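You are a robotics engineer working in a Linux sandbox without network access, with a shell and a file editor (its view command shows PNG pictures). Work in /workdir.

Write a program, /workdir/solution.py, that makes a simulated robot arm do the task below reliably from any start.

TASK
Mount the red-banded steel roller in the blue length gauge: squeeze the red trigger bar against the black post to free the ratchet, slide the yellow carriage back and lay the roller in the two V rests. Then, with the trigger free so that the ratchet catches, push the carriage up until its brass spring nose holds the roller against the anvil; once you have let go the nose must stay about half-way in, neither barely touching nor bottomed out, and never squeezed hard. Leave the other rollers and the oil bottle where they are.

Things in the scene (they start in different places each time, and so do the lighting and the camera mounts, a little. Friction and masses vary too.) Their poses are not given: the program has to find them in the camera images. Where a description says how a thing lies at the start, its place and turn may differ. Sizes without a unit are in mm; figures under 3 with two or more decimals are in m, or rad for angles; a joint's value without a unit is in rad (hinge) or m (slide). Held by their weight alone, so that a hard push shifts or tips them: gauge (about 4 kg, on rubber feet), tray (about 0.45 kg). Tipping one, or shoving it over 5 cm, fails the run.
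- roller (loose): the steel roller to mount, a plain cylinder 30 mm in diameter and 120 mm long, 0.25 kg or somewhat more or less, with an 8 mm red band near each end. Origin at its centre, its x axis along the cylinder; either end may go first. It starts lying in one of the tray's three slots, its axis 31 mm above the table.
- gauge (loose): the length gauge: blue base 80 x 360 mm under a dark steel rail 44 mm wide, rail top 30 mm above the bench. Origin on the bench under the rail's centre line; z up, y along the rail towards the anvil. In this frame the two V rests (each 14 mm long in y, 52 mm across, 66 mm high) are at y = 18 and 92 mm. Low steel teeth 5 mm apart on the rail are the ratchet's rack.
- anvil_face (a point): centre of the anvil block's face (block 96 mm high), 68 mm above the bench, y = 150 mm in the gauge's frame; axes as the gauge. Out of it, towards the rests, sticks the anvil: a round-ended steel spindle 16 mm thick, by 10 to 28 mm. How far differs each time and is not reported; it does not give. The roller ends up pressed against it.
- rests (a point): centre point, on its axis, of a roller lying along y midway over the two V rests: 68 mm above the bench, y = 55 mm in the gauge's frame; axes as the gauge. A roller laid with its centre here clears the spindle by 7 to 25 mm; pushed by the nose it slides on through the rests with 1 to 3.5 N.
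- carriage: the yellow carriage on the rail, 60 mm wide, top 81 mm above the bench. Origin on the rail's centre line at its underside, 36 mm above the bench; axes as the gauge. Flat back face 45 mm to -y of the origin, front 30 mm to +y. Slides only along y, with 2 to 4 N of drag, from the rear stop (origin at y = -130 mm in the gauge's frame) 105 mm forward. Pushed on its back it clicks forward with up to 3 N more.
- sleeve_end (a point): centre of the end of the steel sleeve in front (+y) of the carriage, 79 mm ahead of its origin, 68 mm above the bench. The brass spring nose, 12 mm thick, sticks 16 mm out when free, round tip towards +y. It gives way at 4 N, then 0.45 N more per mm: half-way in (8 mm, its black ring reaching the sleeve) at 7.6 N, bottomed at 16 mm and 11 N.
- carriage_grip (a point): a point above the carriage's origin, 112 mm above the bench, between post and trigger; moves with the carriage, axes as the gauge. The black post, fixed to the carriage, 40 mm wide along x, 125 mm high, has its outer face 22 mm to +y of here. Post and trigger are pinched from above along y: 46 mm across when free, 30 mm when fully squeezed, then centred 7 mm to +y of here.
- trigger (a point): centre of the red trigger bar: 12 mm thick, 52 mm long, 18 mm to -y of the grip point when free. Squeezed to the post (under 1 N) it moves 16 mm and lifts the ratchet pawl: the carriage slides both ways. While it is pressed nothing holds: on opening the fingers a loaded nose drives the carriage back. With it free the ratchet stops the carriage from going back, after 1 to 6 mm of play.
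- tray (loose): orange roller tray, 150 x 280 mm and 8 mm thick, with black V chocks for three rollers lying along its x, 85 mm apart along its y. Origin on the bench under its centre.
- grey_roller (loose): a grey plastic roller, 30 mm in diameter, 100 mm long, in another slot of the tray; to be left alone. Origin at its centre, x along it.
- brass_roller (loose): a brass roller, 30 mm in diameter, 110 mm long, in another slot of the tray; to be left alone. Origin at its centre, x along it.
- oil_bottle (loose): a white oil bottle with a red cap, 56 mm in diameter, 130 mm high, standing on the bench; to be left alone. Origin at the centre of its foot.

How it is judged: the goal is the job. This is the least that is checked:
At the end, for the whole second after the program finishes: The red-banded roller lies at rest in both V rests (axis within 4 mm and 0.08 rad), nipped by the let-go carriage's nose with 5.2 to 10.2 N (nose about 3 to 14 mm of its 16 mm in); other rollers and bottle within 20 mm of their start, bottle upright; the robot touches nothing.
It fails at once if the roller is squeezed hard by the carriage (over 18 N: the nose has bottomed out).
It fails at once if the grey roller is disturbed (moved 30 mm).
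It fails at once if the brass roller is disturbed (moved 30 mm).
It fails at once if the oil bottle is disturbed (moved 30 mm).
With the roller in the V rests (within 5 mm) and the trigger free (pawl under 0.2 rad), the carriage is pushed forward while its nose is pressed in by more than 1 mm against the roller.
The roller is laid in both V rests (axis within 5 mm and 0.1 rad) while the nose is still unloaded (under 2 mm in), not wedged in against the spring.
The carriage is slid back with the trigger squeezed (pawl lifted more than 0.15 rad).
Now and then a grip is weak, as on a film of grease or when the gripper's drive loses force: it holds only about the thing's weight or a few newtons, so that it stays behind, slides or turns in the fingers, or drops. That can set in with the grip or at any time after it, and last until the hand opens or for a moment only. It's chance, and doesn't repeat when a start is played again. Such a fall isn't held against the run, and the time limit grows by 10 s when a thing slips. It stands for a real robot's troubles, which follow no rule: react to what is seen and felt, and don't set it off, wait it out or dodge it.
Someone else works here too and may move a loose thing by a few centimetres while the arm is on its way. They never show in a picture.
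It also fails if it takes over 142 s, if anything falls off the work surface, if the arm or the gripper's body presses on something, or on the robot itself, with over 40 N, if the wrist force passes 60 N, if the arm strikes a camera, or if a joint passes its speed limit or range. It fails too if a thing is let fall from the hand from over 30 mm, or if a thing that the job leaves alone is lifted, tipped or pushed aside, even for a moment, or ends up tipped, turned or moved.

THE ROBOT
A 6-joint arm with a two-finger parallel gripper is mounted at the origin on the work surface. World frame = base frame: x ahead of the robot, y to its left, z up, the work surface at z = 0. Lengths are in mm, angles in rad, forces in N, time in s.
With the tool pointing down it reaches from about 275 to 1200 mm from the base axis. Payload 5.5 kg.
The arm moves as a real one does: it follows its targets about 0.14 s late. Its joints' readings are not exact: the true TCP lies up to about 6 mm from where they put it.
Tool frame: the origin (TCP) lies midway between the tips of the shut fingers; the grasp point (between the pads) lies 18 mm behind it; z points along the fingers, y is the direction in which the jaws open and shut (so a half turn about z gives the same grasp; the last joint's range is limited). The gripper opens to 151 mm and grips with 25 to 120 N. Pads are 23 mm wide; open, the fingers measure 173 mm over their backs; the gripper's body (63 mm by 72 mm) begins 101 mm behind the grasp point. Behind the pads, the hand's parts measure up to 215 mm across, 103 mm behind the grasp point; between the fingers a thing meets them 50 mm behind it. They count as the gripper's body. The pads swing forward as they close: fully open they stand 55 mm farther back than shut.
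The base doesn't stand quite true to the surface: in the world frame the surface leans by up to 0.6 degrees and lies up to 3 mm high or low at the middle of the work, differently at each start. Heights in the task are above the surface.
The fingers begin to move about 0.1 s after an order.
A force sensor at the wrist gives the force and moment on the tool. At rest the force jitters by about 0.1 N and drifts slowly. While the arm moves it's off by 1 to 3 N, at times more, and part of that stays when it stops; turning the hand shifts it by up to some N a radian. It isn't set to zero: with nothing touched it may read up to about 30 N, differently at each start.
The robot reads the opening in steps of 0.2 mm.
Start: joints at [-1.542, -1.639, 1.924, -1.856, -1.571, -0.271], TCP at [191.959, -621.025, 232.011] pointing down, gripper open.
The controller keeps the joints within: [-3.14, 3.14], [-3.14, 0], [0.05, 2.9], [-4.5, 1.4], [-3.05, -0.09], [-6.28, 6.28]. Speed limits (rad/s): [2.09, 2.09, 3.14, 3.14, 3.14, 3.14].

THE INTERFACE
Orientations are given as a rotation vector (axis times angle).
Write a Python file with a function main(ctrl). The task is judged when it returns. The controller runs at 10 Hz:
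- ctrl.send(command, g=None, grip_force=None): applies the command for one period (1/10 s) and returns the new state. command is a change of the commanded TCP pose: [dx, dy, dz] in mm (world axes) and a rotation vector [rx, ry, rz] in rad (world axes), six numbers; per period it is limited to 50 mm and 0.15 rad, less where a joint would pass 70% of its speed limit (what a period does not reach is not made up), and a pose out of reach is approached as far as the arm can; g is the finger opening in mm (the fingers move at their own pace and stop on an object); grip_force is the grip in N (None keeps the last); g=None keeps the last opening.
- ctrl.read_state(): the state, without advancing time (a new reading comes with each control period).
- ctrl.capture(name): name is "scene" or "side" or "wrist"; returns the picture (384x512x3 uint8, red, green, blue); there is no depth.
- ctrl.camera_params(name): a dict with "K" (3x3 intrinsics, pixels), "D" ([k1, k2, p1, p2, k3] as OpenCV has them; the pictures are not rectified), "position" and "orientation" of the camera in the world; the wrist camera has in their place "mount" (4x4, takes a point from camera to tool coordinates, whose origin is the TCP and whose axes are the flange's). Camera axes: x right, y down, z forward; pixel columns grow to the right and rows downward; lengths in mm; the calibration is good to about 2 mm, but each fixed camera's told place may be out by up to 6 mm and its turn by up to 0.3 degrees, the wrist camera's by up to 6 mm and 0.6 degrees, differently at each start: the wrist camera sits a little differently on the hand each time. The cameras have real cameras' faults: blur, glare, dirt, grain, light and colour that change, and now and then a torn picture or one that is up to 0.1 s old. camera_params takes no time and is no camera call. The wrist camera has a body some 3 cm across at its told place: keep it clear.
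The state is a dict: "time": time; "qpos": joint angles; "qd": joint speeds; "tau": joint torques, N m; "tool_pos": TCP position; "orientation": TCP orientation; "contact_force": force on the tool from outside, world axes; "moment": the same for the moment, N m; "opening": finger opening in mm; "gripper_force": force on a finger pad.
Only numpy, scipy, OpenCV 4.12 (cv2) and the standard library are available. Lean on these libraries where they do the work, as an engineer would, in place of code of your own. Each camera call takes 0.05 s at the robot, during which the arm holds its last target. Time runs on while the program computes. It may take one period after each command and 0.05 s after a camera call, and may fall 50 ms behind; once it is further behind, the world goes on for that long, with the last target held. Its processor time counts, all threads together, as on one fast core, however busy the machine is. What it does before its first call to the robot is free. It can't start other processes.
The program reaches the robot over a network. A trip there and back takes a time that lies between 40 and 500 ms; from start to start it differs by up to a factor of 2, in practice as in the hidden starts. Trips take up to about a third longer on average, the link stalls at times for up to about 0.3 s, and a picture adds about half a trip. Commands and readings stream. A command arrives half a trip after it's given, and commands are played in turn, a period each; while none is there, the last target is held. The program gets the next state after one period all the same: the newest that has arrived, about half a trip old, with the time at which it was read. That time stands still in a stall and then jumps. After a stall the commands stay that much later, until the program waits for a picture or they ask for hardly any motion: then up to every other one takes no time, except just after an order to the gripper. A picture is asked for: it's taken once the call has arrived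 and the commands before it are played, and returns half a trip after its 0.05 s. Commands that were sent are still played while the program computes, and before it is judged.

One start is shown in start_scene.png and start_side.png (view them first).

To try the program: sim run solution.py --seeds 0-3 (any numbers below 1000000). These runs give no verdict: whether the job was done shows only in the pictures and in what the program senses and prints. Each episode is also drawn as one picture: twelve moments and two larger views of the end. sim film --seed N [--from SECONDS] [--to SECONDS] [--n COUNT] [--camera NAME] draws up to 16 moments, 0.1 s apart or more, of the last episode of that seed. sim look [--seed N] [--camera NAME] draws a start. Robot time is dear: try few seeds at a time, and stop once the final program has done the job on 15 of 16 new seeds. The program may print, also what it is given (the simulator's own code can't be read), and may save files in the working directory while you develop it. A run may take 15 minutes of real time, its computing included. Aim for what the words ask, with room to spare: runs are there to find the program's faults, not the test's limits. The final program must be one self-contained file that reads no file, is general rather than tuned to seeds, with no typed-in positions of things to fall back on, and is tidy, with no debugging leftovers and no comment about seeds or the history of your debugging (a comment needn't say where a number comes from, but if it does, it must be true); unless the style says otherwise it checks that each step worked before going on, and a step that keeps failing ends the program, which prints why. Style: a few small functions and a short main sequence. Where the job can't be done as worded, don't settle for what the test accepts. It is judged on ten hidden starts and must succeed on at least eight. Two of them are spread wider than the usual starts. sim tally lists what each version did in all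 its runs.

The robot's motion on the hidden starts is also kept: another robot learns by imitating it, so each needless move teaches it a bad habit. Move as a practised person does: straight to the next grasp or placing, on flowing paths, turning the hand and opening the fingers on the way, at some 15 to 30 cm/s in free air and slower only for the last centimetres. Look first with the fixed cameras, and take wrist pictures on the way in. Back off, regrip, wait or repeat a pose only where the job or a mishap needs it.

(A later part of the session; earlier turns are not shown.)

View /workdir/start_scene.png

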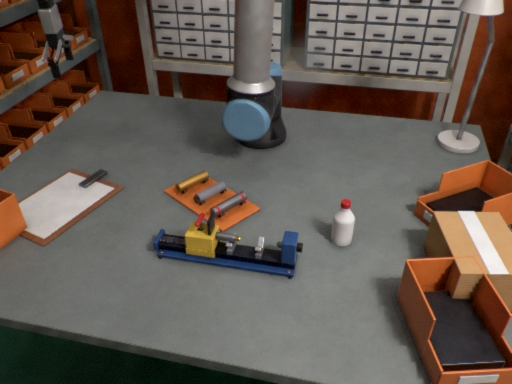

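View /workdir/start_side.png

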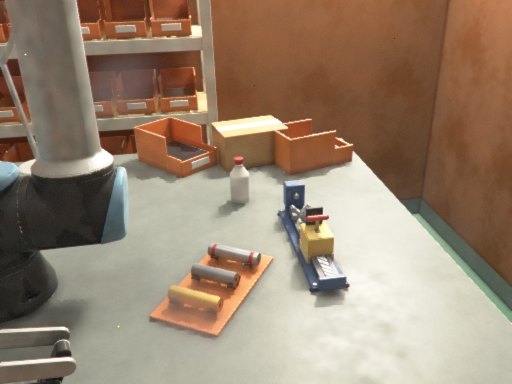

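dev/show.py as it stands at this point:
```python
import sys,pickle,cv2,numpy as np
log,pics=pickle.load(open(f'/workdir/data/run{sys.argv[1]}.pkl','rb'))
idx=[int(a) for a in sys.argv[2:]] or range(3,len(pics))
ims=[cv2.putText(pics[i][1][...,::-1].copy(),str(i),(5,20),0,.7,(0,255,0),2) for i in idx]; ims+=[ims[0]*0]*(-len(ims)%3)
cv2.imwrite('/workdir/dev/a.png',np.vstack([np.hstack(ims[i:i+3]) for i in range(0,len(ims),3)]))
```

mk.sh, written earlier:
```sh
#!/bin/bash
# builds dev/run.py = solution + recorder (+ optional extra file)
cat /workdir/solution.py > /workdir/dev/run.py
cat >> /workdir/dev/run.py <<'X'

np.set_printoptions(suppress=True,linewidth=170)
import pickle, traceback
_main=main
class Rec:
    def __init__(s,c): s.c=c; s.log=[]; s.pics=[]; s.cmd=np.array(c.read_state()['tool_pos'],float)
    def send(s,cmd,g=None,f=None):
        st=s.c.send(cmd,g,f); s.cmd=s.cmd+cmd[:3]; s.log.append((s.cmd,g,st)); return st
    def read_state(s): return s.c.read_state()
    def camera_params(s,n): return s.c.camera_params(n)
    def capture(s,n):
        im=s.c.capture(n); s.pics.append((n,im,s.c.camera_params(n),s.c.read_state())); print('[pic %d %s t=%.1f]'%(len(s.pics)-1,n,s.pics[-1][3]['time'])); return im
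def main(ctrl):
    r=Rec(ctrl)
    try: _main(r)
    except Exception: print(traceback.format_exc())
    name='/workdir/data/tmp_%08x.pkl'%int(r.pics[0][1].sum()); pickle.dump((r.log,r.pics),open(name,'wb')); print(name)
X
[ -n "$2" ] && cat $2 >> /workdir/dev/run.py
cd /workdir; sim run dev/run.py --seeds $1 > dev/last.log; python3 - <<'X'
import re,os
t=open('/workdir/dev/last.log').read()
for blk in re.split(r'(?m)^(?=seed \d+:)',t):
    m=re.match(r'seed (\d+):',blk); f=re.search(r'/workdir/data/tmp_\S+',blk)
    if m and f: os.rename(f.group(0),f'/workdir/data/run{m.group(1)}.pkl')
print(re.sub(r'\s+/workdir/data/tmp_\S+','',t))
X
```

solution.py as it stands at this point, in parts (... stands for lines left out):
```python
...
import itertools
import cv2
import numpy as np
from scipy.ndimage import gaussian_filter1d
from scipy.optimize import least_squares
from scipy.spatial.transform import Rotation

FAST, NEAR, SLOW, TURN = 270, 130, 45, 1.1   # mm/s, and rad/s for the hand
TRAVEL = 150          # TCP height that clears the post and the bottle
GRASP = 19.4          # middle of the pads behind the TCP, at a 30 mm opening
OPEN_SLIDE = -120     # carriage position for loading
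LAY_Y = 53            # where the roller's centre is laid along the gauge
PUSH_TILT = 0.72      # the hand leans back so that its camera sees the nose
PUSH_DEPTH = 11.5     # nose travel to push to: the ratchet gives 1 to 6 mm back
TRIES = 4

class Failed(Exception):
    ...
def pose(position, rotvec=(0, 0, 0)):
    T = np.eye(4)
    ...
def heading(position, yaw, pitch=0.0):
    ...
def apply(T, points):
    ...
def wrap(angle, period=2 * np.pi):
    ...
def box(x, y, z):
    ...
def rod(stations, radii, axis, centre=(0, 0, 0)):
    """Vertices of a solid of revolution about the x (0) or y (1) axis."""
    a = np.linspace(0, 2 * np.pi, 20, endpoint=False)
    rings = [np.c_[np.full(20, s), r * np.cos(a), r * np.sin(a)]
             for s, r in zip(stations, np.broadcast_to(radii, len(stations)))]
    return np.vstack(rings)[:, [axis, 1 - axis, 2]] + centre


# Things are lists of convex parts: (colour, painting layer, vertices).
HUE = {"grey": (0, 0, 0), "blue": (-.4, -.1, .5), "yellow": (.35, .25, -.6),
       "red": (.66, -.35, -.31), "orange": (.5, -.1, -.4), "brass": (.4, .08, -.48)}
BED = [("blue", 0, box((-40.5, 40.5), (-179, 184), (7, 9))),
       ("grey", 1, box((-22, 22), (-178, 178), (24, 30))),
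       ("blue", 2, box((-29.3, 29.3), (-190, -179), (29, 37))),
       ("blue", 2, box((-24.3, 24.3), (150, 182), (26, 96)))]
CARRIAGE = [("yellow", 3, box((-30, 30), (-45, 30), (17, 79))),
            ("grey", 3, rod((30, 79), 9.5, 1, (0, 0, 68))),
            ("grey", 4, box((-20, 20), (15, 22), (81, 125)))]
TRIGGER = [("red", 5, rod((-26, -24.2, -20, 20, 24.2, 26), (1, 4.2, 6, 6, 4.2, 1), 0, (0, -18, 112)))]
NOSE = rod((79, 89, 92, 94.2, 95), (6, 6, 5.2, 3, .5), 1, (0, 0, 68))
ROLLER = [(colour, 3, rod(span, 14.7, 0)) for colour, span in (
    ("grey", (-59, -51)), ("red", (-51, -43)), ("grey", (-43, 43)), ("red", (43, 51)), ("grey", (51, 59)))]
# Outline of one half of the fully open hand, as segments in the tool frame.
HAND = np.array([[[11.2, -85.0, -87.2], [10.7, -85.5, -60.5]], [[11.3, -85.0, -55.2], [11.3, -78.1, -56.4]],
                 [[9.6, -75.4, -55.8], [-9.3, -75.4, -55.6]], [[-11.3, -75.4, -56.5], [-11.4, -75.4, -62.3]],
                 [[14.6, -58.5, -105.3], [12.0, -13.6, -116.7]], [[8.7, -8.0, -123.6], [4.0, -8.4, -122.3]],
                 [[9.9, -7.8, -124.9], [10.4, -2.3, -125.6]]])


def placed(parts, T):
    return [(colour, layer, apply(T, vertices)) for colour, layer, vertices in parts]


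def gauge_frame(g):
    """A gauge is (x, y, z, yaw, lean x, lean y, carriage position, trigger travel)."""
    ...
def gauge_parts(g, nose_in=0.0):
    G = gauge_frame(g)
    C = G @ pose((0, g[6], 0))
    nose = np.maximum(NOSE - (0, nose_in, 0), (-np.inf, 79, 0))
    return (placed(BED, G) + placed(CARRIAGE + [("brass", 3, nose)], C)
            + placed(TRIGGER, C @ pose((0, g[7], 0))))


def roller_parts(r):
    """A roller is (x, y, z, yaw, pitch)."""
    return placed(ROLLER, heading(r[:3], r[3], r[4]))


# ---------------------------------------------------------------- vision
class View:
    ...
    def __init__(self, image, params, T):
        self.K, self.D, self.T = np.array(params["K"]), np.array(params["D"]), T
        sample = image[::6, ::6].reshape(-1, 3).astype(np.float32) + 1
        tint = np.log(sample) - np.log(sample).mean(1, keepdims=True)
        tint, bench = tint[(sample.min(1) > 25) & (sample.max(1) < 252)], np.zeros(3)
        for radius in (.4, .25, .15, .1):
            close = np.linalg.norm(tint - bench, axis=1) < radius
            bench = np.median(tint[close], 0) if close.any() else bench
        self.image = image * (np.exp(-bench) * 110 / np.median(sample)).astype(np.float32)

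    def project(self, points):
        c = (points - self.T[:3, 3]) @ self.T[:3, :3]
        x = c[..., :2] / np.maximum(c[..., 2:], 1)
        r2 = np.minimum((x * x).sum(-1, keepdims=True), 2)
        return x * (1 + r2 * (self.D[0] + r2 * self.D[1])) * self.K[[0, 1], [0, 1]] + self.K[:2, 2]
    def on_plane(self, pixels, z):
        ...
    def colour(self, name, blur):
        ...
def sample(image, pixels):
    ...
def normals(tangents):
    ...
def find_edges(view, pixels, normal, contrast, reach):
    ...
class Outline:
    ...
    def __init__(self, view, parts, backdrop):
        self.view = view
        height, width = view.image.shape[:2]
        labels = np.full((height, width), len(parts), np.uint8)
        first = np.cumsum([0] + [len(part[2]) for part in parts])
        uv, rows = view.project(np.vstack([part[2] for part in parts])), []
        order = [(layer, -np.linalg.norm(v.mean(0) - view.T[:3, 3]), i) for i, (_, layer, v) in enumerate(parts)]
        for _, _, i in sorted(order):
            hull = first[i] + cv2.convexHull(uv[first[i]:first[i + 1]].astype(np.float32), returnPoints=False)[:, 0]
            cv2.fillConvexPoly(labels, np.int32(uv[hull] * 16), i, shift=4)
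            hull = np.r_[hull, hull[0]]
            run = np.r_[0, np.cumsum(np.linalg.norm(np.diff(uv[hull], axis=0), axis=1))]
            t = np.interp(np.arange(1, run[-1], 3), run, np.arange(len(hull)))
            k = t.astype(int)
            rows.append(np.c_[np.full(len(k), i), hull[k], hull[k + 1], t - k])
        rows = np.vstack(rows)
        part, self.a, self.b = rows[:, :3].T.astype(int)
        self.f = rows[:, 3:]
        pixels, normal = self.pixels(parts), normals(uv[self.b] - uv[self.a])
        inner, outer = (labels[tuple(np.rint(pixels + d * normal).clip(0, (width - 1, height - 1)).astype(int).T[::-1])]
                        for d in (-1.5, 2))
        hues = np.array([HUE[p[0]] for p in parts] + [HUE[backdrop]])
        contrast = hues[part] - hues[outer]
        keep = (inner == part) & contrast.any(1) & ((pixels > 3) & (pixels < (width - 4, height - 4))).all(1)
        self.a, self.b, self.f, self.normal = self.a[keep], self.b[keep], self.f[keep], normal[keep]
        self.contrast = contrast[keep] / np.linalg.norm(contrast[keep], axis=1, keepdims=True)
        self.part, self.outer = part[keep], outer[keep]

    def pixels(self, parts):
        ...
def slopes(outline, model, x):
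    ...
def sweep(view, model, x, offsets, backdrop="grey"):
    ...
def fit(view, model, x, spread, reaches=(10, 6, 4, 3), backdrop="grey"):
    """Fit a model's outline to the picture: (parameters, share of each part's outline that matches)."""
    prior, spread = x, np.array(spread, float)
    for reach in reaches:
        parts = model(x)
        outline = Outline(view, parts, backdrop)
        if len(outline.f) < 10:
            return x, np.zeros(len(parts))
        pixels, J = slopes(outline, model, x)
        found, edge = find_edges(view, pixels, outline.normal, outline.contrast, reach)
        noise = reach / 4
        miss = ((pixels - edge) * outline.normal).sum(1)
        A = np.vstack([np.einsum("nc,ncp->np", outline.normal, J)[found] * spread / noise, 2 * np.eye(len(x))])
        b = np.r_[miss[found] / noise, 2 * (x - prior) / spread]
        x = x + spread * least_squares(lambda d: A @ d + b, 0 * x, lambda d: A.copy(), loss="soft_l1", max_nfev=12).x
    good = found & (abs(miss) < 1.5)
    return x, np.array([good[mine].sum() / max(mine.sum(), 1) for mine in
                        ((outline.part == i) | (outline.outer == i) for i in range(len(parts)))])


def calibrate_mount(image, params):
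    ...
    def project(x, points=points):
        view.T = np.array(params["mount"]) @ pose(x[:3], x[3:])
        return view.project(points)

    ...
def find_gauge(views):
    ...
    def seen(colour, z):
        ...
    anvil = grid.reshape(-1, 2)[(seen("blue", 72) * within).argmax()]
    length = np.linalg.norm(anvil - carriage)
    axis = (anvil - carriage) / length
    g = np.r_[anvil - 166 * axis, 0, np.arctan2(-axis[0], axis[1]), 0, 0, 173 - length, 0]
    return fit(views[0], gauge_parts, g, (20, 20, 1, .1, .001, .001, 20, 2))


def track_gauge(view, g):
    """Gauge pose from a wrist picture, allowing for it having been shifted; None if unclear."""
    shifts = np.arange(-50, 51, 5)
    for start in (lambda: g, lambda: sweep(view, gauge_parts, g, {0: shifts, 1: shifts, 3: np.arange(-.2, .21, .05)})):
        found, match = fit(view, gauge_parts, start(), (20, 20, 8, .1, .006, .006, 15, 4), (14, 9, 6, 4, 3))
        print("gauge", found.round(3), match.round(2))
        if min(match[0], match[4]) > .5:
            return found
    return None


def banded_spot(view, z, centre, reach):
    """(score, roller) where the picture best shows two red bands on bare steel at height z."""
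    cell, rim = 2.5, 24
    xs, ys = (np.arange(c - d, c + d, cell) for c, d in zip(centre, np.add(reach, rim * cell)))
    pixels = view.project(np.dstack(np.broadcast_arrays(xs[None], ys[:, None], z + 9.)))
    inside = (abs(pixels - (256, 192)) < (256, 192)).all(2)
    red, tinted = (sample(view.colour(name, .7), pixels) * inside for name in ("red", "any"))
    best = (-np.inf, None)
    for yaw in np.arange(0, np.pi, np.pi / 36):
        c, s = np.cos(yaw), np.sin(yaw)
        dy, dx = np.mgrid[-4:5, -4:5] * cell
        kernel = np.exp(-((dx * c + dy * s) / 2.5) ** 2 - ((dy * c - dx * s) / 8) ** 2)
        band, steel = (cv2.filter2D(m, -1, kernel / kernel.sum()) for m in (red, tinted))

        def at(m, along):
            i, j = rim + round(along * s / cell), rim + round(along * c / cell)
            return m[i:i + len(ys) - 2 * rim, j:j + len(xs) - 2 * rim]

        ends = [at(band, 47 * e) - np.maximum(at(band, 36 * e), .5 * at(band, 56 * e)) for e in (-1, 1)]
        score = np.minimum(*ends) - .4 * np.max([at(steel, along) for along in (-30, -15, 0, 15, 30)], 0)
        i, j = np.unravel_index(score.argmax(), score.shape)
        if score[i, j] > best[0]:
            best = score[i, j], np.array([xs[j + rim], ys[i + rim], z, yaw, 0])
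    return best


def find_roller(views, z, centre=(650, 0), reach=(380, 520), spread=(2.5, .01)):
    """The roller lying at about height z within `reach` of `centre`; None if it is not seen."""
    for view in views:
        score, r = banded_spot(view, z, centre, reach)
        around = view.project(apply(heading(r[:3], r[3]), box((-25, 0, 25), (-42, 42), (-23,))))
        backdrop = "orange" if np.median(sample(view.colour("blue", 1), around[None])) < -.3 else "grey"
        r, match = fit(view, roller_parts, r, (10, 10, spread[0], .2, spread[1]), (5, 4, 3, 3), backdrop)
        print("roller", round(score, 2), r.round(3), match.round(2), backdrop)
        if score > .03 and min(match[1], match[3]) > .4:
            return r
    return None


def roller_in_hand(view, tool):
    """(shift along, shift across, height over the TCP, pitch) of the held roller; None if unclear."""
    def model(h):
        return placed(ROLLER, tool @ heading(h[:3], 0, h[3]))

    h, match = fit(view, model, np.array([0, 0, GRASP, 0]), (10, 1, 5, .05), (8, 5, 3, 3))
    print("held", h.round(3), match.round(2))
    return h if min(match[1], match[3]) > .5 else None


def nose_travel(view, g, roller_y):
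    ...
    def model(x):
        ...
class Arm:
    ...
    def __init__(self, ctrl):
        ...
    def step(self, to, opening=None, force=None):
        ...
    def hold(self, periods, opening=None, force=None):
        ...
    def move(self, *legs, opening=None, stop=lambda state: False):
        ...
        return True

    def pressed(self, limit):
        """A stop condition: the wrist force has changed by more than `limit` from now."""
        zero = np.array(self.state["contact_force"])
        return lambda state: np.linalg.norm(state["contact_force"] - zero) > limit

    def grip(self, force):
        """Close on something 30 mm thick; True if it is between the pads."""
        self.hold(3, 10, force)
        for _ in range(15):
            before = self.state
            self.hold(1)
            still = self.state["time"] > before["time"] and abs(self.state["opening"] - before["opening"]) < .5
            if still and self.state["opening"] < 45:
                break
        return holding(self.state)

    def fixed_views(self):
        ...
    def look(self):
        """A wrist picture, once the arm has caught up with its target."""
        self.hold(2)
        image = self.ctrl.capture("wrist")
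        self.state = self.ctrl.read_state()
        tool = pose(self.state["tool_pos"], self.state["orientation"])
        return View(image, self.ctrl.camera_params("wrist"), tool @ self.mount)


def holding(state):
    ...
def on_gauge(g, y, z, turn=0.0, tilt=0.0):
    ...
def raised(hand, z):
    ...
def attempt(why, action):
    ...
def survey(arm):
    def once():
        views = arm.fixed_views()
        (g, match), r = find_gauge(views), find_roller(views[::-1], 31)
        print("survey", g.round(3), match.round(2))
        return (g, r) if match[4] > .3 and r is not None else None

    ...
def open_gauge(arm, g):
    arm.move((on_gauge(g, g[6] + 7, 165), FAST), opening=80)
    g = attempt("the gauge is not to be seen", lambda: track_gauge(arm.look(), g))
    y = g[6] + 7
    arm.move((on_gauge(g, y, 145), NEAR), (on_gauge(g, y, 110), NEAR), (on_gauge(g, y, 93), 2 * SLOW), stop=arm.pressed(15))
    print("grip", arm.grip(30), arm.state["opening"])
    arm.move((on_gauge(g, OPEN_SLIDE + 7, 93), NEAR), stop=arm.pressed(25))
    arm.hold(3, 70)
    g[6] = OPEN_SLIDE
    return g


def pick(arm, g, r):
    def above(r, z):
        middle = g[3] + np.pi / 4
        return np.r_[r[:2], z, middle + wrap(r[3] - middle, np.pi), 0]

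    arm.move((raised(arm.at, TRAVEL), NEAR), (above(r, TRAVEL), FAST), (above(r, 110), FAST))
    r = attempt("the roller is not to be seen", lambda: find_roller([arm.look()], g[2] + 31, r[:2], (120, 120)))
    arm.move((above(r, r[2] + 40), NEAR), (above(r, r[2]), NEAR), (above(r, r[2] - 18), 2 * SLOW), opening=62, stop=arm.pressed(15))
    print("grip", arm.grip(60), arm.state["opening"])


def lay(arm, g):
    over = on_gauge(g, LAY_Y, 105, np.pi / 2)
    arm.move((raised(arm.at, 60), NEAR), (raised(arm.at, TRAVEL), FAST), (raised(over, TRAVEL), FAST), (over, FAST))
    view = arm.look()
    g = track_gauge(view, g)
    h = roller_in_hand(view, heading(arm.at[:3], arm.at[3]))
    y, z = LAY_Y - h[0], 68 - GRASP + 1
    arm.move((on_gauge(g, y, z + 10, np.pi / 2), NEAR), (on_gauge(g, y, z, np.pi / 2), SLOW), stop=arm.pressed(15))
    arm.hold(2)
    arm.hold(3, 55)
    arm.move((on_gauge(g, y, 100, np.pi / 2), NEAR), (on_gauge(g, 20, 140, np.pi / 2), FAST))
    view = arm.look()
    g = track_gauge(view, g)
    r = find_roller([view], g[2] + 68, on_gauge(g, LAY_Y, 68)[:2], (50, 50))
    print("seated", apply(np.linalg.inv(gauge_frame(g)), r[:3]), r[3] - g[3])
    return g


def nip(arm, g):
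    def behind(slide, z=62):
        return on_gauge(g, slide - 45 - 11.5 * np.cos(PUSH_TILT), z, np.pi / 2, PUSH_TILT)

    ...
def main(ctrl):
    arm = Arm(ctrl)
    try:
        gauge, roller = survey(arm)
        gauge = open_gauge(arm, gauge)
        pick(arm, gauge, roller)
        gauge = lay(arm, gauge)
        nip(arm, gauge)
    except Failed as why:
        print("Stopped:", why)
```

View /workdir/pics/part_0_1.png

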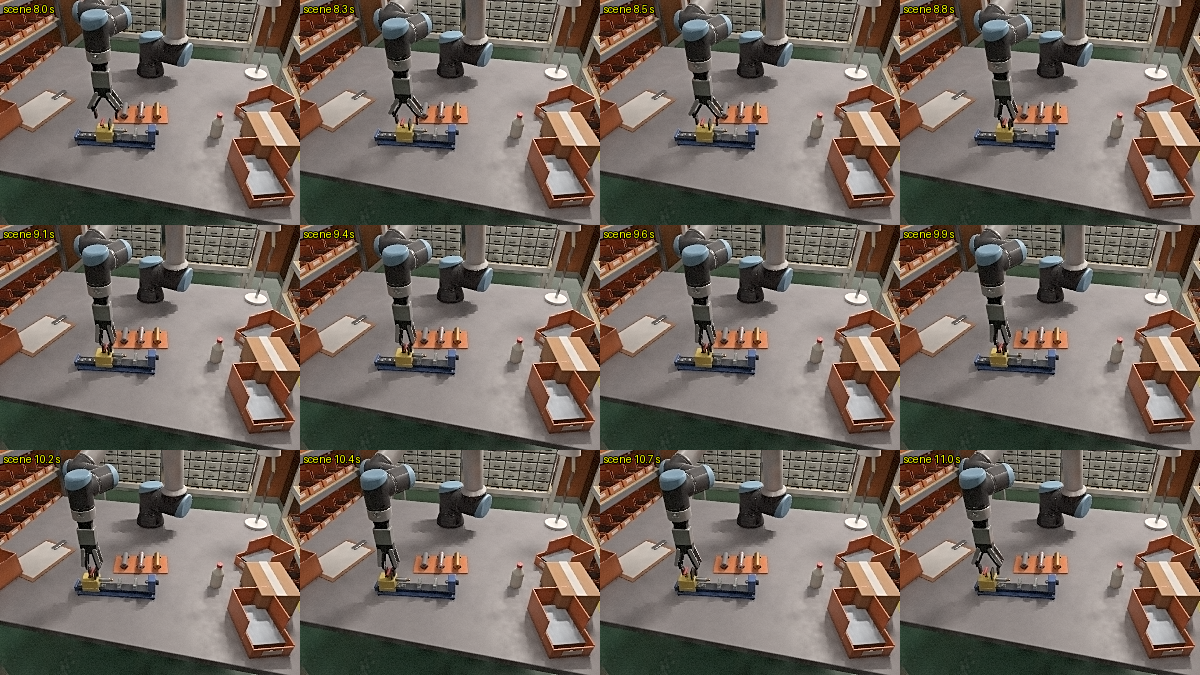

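```bash
cd /workdir; cat > dev/t_depth.py <<'E'
import sys,pickle;sys.path.insert(0,'.')
from solution import *
np.set_printoptions(suppress=True,linewidth=170,precision=3)
log,pics=pickle.load(open('data/run1.pkl','rb')); M=calibrate_mount(*pics[0][1:3])
o,l=pickle.load(open('data/survey1.pkl','rb'))
V=[View(pics[6][1],pics[6][2],pose(pics[6][3]['tool_pos'],pics[6][3]['orientation'])@M)]+[View(o[i]['img'],o[i]['par'],pose(o[i]['state']['tool_pos'],o[i]['state']['orientation'])@M) for i in (7,8)]
TR=[('orange',0,box((-75,75),(-140,140),(0,8)))]
def rp(r):
    return placed([(c,3,rod(np.clip(s,-60+r[6],60-r[6]),15-r[5],0)) for c,s in (("grey", (-60, -51)), ("red", (-51, -43)), ("grey", (-43, 43)), ("red", (43, 51)), ("grey", (51, 60)))],heading(r[:3],r[3],r[4]))
for v in V:
    print('tray',*fit(v,lambda x:placed(TR,heading(x[:3],x[3])@pose((0,0,0),(x[4],x[5],0))),np.array([488,49,0,.2,0,0]),(10,10,10,.1,.005,.005)))
    print('roll',*fit(v,rp,np.array([488,49,31,.2,0,0,0]),(10,10,20,.1,.003,2,3),(6,4,3,3),'orange'))
for i in (0,1,2,3,4,6,9):
    v=View(o[i]['img'],o[i]['par'],pose(o[i]['state']['tool_pos'],o[i]['state']['orientation'])@M)
    print(*fit(v,gauge_parts,np.array([710,-16,0,.13,0,0,-42,3]),(20,20,8,.1,.006,.006,15,4)))
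v=View(pics[7][1],pics[7][2],M)
T=pose((0,0,0),(np.pi,0,0))
print(*fit(v,lambda r:placed(rp(r),T),np.array([0,0,22,0,0,0,0.]),(10,10,20,.1,.003,2,3),(6,4,3,3)))
E
python3 dev/t_depth.py
```

```text
tray [487.984  49.23   -0.913   0.199  -0.002  -0.006] [0.783]
roll [487.031  49.024  28.181   0.199  -0.      1.114   1.452] [0.478 0.913 0.85  0.923 0.929]
tray [488.103  49.36   -0.722   0.198  -0.     -0.002] [0.914]
roll [487.243  48.797  26.961   0.198  -0.      1.026   0.935] [0.611 0.842 0.889 1.    0.909]
tray [487.687  49.139  -0.65    0.199  -0.     -0.006] [0.776]
roll [486.894  49.183  29.151   0.2    -0.      1.323   2.364] [0.476 0.913 0.846 0.96  0.963]
[708.112 -15.978  -0.835   0.133   0.005  -0.001 -41.061   3.722] [0.776 0.657 0.979 0.64  0.986 0.933 0.933 0.923 1.   ]
[707.85  -16.778  -0.592   0.132   0.008  -0.002 -40.143   3.69 ] [0.766 0.567 0.983 0.623 0.97  0.724 0.947 0.938 1.   ]
[707.442 -15.062  -2.035   0.134  -0.001  -0.004 -43.636   2.917] [0.759 0.532 0.625 0.629 0.883 0.649 0.854 0.9   1.   ]
[709.728 -16.958  -1.894   0.135  -0.003   0.001 -44.27    2.334] [0.506 0.489 0.    0.978 0.616 0.724 0.94  0.889 0.881]
[709.518 -20.691  -2.067   0.13   -0.005   0.005 -39.946   3.149] [0.62  0.438 0.564 0.    0.888 0.875 1.    0.962 1.   ]
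[708.755 -12.003   3.468   0.129  -0.036   0.003 -49.365   3.833] [0.859 0.734 0.653 0.267 0.794 0.762 0.868 1.    0.775]
[708.689 -16.937   0.638   0.135  -0.001   0.003 -41.351   3.548] [0.872 0.872 0.982 0.77  0.982 0.633 1.    0.889 1.   ]
[-0.106 -0.347 20.059  0.006  0.    -0.272  0.   ] [1.    0.892 0.941 1.    1.   ]
```

```bash
cd /workdir; python3 - <<'E'
s=open('solution.py').read()
a=s.index("        noise = reach / 4"); b=s.index("    good = found & (abs(miss) < 1.5)")
s=s[:a]+'''        A = np.einsum("nc,ncp->np", outline.normal, J) * spread
        miss, step = ((pixels - edge) * outline.normal).sum(1), np.zeros(len(x))
        for scale in np.linspace(reach / 2, reach / 5, 8):   # reweighting drops stray edges
            weight = found / (scale ** 2 + (miss + A @ step) ** 2)
            step = -np.linalg.solve(A.T * weight @ A + 8 * np.eye(len(x)), A.T * weight @ miss + 8 * (x - prior) / spread)
        x = x + spread * step
'''+s[b:]
s=s.replace("good = found & (abs(miss) < 1.5)","good = found & (abs(miss + A @ step) < 1.5)")
s=s.replace('''        self.image = image * (np.exp(-bench) * 110 / np.median(sample)).astype(np.float32)
''','''        self.image = image * (np.exp(-bench) * 110 / np.median(sample)).astype(np.float32)
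        self.hidden = np.zeros(image.shape[:2], np.uint8)

    def hide(self, vertices):
        """Ignore whatever lies behind a convex body."""
        cv2.fillConvexPoly(self.hidden, cv2.convexHull(np.int32(self.project(vertices))), 1)
''')
s=s.replace('''        hues = np.array([HUE[p[0]] for p in parts] + [HUE[backdrop]])
''','''        hues = np.array([HUE[p[0]] for p in parts] + [HUE[backdrop]])
''')
s=s.replace('''        inner, outer = (labels[''','''        labels[view.hidden > 0] = len(parts)
        inner, outer = (labels[''')
s=s.replace('''        return View(image, self.ctrl.camera_params("wrist"), tool @ self.mount)
''','''        view = View(image, self.ctrl.camera_params("wrist"), tool @ self.mount)
        for part in hand_parts(self.state["opening"]):
            view.hide(apply(tool, part))
        return view
''')
s=s.replace('''def roller_parts(r):''','''def hand_parts(opening):
    """Bodies that enclose the hand's fingers, links and body, in the tool frame."""
    gap = opening / 2 - 1
    tip = np.sqrt(6400 - min(gap, 76) ** 2) - 79
    pad = box((-13, 13), (gap, gap + 12), (tip, tip - 45))
    links = np.vstack([box((-15, 15), (gap + 4, gap + 44), (tip - 36,)), box((-18, 18), (5, 50), (-135,))])
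    return [part * (1, side, 1) for part in (pad, links) for side in (-1, 1)] + [box((-30, 13), (-40, 40), (-123, -150))]


def roller_parts(r):''')
open('solution.py','w').write(s)
E
cat > dev/x_touch.py <<'E'
def _main(ctrl):
    arm=Arm(ctrl); arm.mount=calibrate_mount(ctrl.capture('wrist'),ctrl.camera_params('wrist'))
    g,_=find_gauge(arm.fixed_views())
    arm.move((on_gauge(g,g[6]+7,165),FAST),opening=80); g=track_gauge(arm.look(),g); G=gauge_frame(g)
    def P(x,y,z,t=0): return np.r_[apply(G,(x,y,z)),g[3]+t,0]
    def touch(a,d,t=0):
        arm.hold(5); f0=np.mean([(arm.hold(1),arm.state['contact_force'])[1] for _ in range(2)],0); d=np.array(d,float); rec=[]
        for k in range(40):
            arm.step(P(*(np.array(a)+d*.25*k),t)); f=np.linalg.norm(arm.state['contact_force']-f0)
            if f>2.0: break
        print('touch',a,d,apply(np.linalg.inv(G),arm.state['tool_pos']).round(2),round(f,1))
        arm.move((P(*a,t),SLOW))
    c=g[6]
    arm.move((P(0,c+18.5,133),NEAR),opening=0); touch((0,c+18.5,132),(0,0,-1))
    arm.move((P(47,c-8,135),NEAR),(P(47,c-8,72),NEAR)); touch((47,c-8,72),(-1,0,0))
    arm.move((P(47,c-8,140),NEAR),(P(-47,c-8,140),NEAR),(P(-47,c-8,72),NEAR)); touch((-47,c-8,72),(1,0,0))
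    arm.move((P(-47,c-8,150),NEAR),(P(0,53,105,np.pi/2),FAST),opening=28); v=arm.look()
    print(*fit(v,gauge_parts,g,(20,20,8,.1,.006,.006,15,4)))
    arm.move((P(0,166,106,np.pi/2),NEAR),opening=0); touch((0,166,103),(0,0,-1),np.pi/2)
    arm.move((P(0,132,106,np.pi/2),NEAR),(P(0,133,87,np.pi/2),NEAR)); touch((0,133,87),(0,1,0),np.pi/2)
    arm.move((P(0,130,150,np.pi/2),NEAR))
E
dev/mk.sh 1-3 dev/x_touch.py; for i in 1 2 3; do cp data/run$i.pkl data/touch$i.pkl; done
```

```text
seed 1: ran (35.58 s, 0.05 s of it while the program computed)
  peaks (forces smoothed over 0.04 s; joint_speed as a share of its limit): {'wrist_N': 20.89, 'joint_speed': 0.31}
  printed:
    [pic 0 wrist t=0.4]
    [pic 1 scene t=1.0]
    [pic 2 side t=1.5]
    [pic 3 wrist t=5.7]
    gauge [707.734 -16.397  -0.523   0.133   0.004  -0.    -40.893   3.522] [0.73 0.51 0.97 0.58 0.97 0.81 0.94 0.75 1.  ]
    touch (0, np.float64(-22.393345620607185), 132) [ 0.  0. -1.] [  0.06 -22.42 127.48] 5.1
    touch (47, np.float64(-48.893345620607185), 72) [-1.  0.  0.] [ 43.89 -48.89  72.03] 2.5
    touch (-47, np.float64(-48.893345620607185), 72) [1. 0. 0.] [-40.94 -48.89  71.98] 4.3
    [pic 4 wrist t=24.0]
    [709.51625184 -16.55721617   0.08226679   0.13484365   0.00252181   0.00002113 -44.030154     3.5217636 ] [0.73888889 0.50925926 0.         0.78181818 0.68085106 0.59459459 1.         0.80952381 0.        ]
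    touch (0, 166, 103) [ 0.  0. -1.] [  0.05 166.    97.87] 4.3
    touch (0, 133, 87) [0. 1. 0.] [ -0.   136.21  87.01] 2.9
seed 2: stopped at 23.44 s: the force at the wrist passed 60 N (23.44 s, 0.09 s of it while the program computed)
  peaks (forces smoothed over 0.04 s; joint_speed as a share of its limit): {'wrist_N': 61.35, 'joint_speed': 0.32}; upsets: ['gauge was moved 19 mm at 5.3 s']
  printed:
    [pic 0 wrist t=0.5]
    [pic 1 scene t=1.2]
    [pic 2 side t=2.0]
    [pic 3 wrist t=6.1]
    gauge [701.196 -55.22   -1.542  -0.123  -0.002   0.    -16.527   1.24 ] [0.56 0.23 0.89 0.42 0.29 0.27 0.53 0.   0.  ]
    gauge [701.208 -55.403  -1.731  -0.123   0.001  -0.001 -33.07    3.054] [0.61 0.38 0.89 0.42 0.97 0.77 0.87 0.76 1.  ]
    touch (0, np.float64(-14.569630843828492), 132) [ 0.  0. -1.] [  0.13 -14.6  128.22] 7.4
    touch (47, np.float64(-41.06963084382849), 72) [-1.  0.  0.] [ 42.48 -41.08  72.08] 5.2
    touch (-47, np.float64(-41.06963084382849), 72) [1. 0. 0.] [-43.17 -41.07  71.98] 2.2
seed 3: stopped at 31.42 s: the force at the wrist passed 60 N (31.42 s, 0.12 s of it while the program computed)
  peaks (forces smoothed over 0.04 s; joint_speed as a share of its limit): {'wrist_N': 61.24, 'joint_speed': 0.31}; upsets: ['gauge was moved 25 mm at 4.7 s']
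  printed:
    [pic 0 wrist t=0.5]
    [pic 1 scene t=1.3]
    [pic 2 side t=2.1]
    [pic 3 wrist t=6.1]
    gauge [649.68  -56.96   -2.208   0.023   0.001  -0.002 -39.872   1.212] [0.7  0.42 0.   0.14 0.28 0.47 0.   0.   0.  ]
    gauge [649.514 -42.907  -1.81    0.022   0.004  -0.008 -40.067   5.089] [0.82 0.74 0.93 0.69 0.96 0.96 0.83 1.   0.98]
    touch (0, np.float64(-21.56678056632014), 132) [ 0.  0. -1.] [  0.07 -21.6  127.84] 3.9
    touch (47, np.float64(-48.06678056632014), 72) [-1.  0.  0.] [ 42.17 -48.07  72.05] 2.7
    touch (-47, np.float64(-48.06678056632014), 72) [1. 0. 0.] [-42.77 -48.06  71.96] 2.9
    [pic 4 wrist t=25.1]
    [649.78327487 -44.87456211  -2.87354256   0.02229227  -0.00133912  -0.01154482 -43.51056542   5.08928714] [0.78977273 0.6635514  0.         0.98181818 0.79591837 0.80769231 1.         1.         0.        ]
    touch (0, 166, 103) [ 0.  0. -1.] [  0.21 166.    98.43] 6.8
seed 1 drawn, picture: /workdir/pics/film_21_1.png
seed 2 drawn, picture: /workdir/pics/film_21_2.png
seed 3 drawn, picture: /workdir/pics/film_21_3.png
3 run

cp: cannot stat 'data/run2.pkl': No such file or directory
cp: cannot stat 'data/run3.pkl': No such file or directory
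```

```bash
cd /workdir; python3 - <<'E'
import re
s=open('solution.py').read()
a=s.index("HAND = np.array"); b=s.index("def placed")
s=s[:a]+'''HAND = np.array([[[11.2, -85.0, -89.9], [10.7, -85.5, -63.2]], [[11.3, -85.0, -57.9], [11.3, -78.1, -59.1]],
                 [[9.6, -75.4, -58.5], [-9.3, -75.4, -58.3]], [[-11.3, -75.4, -59.2], [-11.4, -75.4, -65.0]],
                 [[14.6, -58.5, -108.0], [12.0, -13.6, -119.4]], [[8.7, -8.0, -126.3], [4.0, -8.4, -125.0]],
                 [[9.9, -7.8, -127.6], [10.4, -2.3, -128.3]]])


'''+s[b:]
s=s.replace('''        view.T = np.array(params["mount"]) @ pose(x[:3], x[3:])''','''        view.T = pose((0, 0, -2.7)) @ params["mount"] @ pose(x[:3], x[3:])''')
s=s.replace("tip = np.sqrt(6400 - min(gap, 76) ** 2) - 79","tip = np.sqrt(6400 - min(gap, 76) ** 2) - 81")
s=s.replace('''ROLLER = [(colour, 3, rod(span, 14.7, 0))''','''TRAY = [("orange", 0, box((-75, 75), (-140, 140), (0, 8)))]
ROLLER = [(colour, 3, rod(span, 15, 0))''').replace('("grey", (-59, -51)), ("red", (-51, -43)), ("grey", (-43, 43)), ("red", (43, 51)), ("grey", (51, 59)))]','("grey", (-60, -51)), ("red", (-51, -43)), ("grey", (-43, 43)), ("red", (43, 51)), ("grey", (51, 60)))]')
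a=s.index("def track_gauge"); b=s.index("def banded_spot")
s=s[:a]+'''def track_gauge(view, g):
    """Gauge pose from a wrist picture, allowing for it having been shifted; None if unclear."""
    shifts = np.arange(-55, 56, 5)
    g = sweep(view, gauge_parts, g, {0: shifts, 1: shifts, 3: np.arange(-.2, .21, .05)})
    g, match = fit(view, gauge_parts, g, (20, 20, 6, .1, .006, .006, 10, 4), (12, 8, 5, 3, 3))
    print("gauge", g.round(3), match.round(2))
    return g if match[0] > .4 and max(match[3], match[4]) > .6 else None


'''+s[b:]
a=s.index("def find_roller"); b=s.index("def roller_in_hand")
s=s[:a]+'''def tray_under(view, r):
    """Pose (x, y, z, yaw) of the tray if the roller lies in one of its slots, else None."""
    def model(t):
        return placed(TRAY, heading(t[:3], t[3]))

    starts = [np.r_[apply(heading(r[:3], r[3]), (0, slot, -31)), r[3]] for slot in (-85, 0, 85)]
    tray, match = max((fit(view, model, t, (20, 20, 8, .1), (14, 8, 4, 3)) for t in starts), key=lambda f: f[1][0])
    print("tray", tray.round(3), match.round(2))
    return tray if match[0] > .55 else None


def find_roller(view, z, centre, reach):
    """The roller lying at about height z within `reach` of `centre`; None if it is not seen."""
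    score, r = banded_spot(view, z, centre, (reach, reach))
    tray = tray_under(view, r) if z < 50 else None
    if tray is not None:
        r[2] = tray[2] + 31
    r, match = fit(view, roller_parts, r, (10, 10, 3 if tray is None else .1, .2, .01), (6, 4, 3, 3),
                   "grey" if tray is None else "orange")
    print("roller", round(score, 2), r.round(3), match.round(2))
    return r if score > .1 and min(match[1], match[3]) > .4 else None


'''+s[b:]
s=s.replace('''        (g, match), r = find_gauge(views), find_roller(views[::-1], 31)
        print("survey", g.round(3), match.round(2))
        return (g, r) if match[4] > .3 and r is not None else None''','''        g, match = find_gauge(views)
        score, r = max((banded_spot(view, 31, (650, 0), (380, 520)) for view in views), key=lambda spot: spot[0])
        print("survey", g.round(3), match.round(2), score, r.round(2))
        return (g, r) if match[4] > .3 and score > .1 else None''')
s=s.replace("find_roller([arm.look()], g[2] + 31, r[:2], (120, 120))","find_roller(arm.look(), g[2] + 31, r[:2], 100)").replace("find_roller([view], g[2] + 68, on_gauge(g, LAY_Y, 68)[:2], (50, 50))","find_roller(view, g[2] + 68, on_gauge(g, LAY_Y, 68)[:2], 50)")
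s=s.replace('''    def grip(self, force):
        """Close on something 30 mm thick; True if it is between the pads."""
        self.hold(3, 10, force)''','''    def grip(self, opening, force):
        """Close on something 30 mm thick; True if it is between the pads."""
        self.hold(3, opening, force)''').replace("arm.grip(30), arm.state[\"opening\"]","arm.grip(26, 30), arm.state[\"opening\"], arm.state['gripper_force']").replace("arm.grip(60), arm.state[\"opening\"])","arm.grip(10, 60), arm.state[\"opening\"])\n    return r[2] - arm.state['tool_pos'][2]")
s=s.replace("pick(arm, gauge, roller)\n        gauge = lay(arm, gauge)","height = pick(arm, gauge, roller)\n        gauge = lay(arm, gauge, height)").replace("def lay(arm, g):","def lay(arm, g, height):")
s=s.replace('''    g = track_gauge(view, g)
    h = roller_in_hand(view, heading(arm.at[:3], arm.at[3]))
    y, z = LAY_Y - h[0], 68 - GRASP + 1''','''    tool = heading(arm.at[:3], arm.at[3])
    h = roller_in_hand(view, tool)
    view.hide(apply(tool @ heading(h[:3], 0, h[3]), rod((-61, 61), 16, 0)))
    g = track_gauge(view, g)
    print("height", height)
    y, z = LAY_Y - h[0], 68 - height + 2''').replace("above(r, r[2] - 18)","above(r, r[2] - 17)").replace("GRASP = 19.4 ","GRASP = 17 ")
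s=s.replace('''    g = track_gauge(view, g)
    r = find_roller(view, g[2] + 68, on_gauge(g, LAY_Y, 68)[:2], 50)
''','''    r = find_roller(view, g[2] + 68, on_gauge(g, LAY_Y, 68)[:2], 50)
    view.hide(apply(heading(r[:3], r[3], r[4]), rod((-61, 61), 16, 0)))
    g = track_gauge(view, g)
''').replace("45 - 11.5 * np.cos","45 - 12.5 * np.cos")
open('solution.py','w').write(s)
E
dev/mk.sh 1;  python3 dev/show.py 1
```

View /workdir/dev/a.png

```text
seed 1: ran (33.37 s, 0.42 s of it while the program computed)
  peaks (forces smoothed over 0.04 s; joint_speed as a share of its limit): {'wrist_N': 15.29, 'joint_speed': 0.34}
  printed:
    [pic 0 wrist t=0.4]
    [pic 1 scene t=1.0]
    [pic 2 side t=1.5]
    survey [712.726 -11.584  -0.376   0.14    0.     -0.    -39.756   1.47 ] [0.64 0.31 0.48 1.   0.88 0.89 0.9  1.   1.  ] 0.37829572 [490.    30.    31.     0.26   0.  ]
    [pic 3 wrist t=5.8]
    gauge [707.802 -16.423   2.281   0.133   0.003  -0.    -40.884   3.534] [0.72 0.51 0.95 0.57 0.98 0.81 0.94 0.81 1.  ]
    grip True 26.549999999999997 15.893758535385132
    [pic 4 wrist t=12.0]
    tray [488.068  48.987   2.281   0.199] [0.96]
    roller 0.36 [488.102  48.472  33.274   0.201   0.004] [0.58 0.88 0.61 1.   0.66]
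    grip True 26.903999999999996
    [pic 5 wrist t=17.5]
    held [-0.13   0.364 16.634  0.014] [1.   0.96 0.96 1.   1.  ]
    gauge [ 709.902  -16.591    1.687    0.136    0.002   -0.    -123.252    3.534] [0.8  0.48 0.   0.77 1.   0.   0.   0.   0.  ]
    height 16.579211321236993
    [pic 6 wrist t=20.7]
    roller 0.58 [702.557  35.084  67.212   1.704   0.001] [1.   1.   0.96 0.97 1.  ]
    gauge [ 708.358  -10.021    0.85     0.134    0.001   -0.    -131.361    3.534] [0.81 0.68 0.   1.   0.79 0.74 1.   0.89 0.  ]
    seated [ 0.26746525 45.51423719 66.33565793] 1.5703707249256529
    [pic 7 wrist t=24.4]
    nose [707.559  -9.482  -0.936   0.131  -0.001   0.001 -83.58    4.735  68.146] [0.65 0.45 0.   0.   0.86 0.   0.82 0.27 1.   0.79 0.93 1.   0.   0.  ] 3.2748084838466696
    [pic 8 wrist t=25.9]
    nose [707.701 -10.343  -1.951   0.132  -0.     -0.    -78.88    5.369  70.442] [0.71 0.52 0.   0.   0.97 0.   0.87 0.   1.   0.65 0.9  1.   0.   0.  ] 5.6785394088385175
    [pic 9 wrist t=27.3]
    nose [707.698 -10.368  -1.762   0.132  -0.001  -0.    -72.767   5.348  70.365] [0.69 0.52 0.   0.   0.96 0.   0.85 0.   0.99 0.86 0.9  1.   0.   0.  ] 11.86829927928153
    [pic 10 wrist t=28.7]
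    nose [707.666 -10.527  -2.206   0.132   0.      0.    -77.077   3.38   70.667] [0.69 0.57 0.   0.   0.85 0.   0.82 0.   1.   0.92 0.93 1.   0.   0.  ] 7.256084465783516
    [pic 11 wrist t=30.1]
    nose [707.738  -9.863  -2.265   0.131   0.001   0.001 -76.809   1.706  68.305] [0.69 0.43 0.   0.28 0.97 0.   0.81 0.   1.   1.   0.91 0.54 0.74 0.86] 9.88630678583094
    [pic 12 wrist t=31.9]
    nose [708.612 -11.28   -0.874   0.131  -0.001  -0.    -77.702  -0.089  69.03 ] [0.75 0.46 0.   0.   0.66 0.09 0.   0.   1.   0.69 1.   1.   1.   1.  ] 8.26853912065306
seed 1 drawn, picture: /workdir/pics/film_22_1.png
1 run
```

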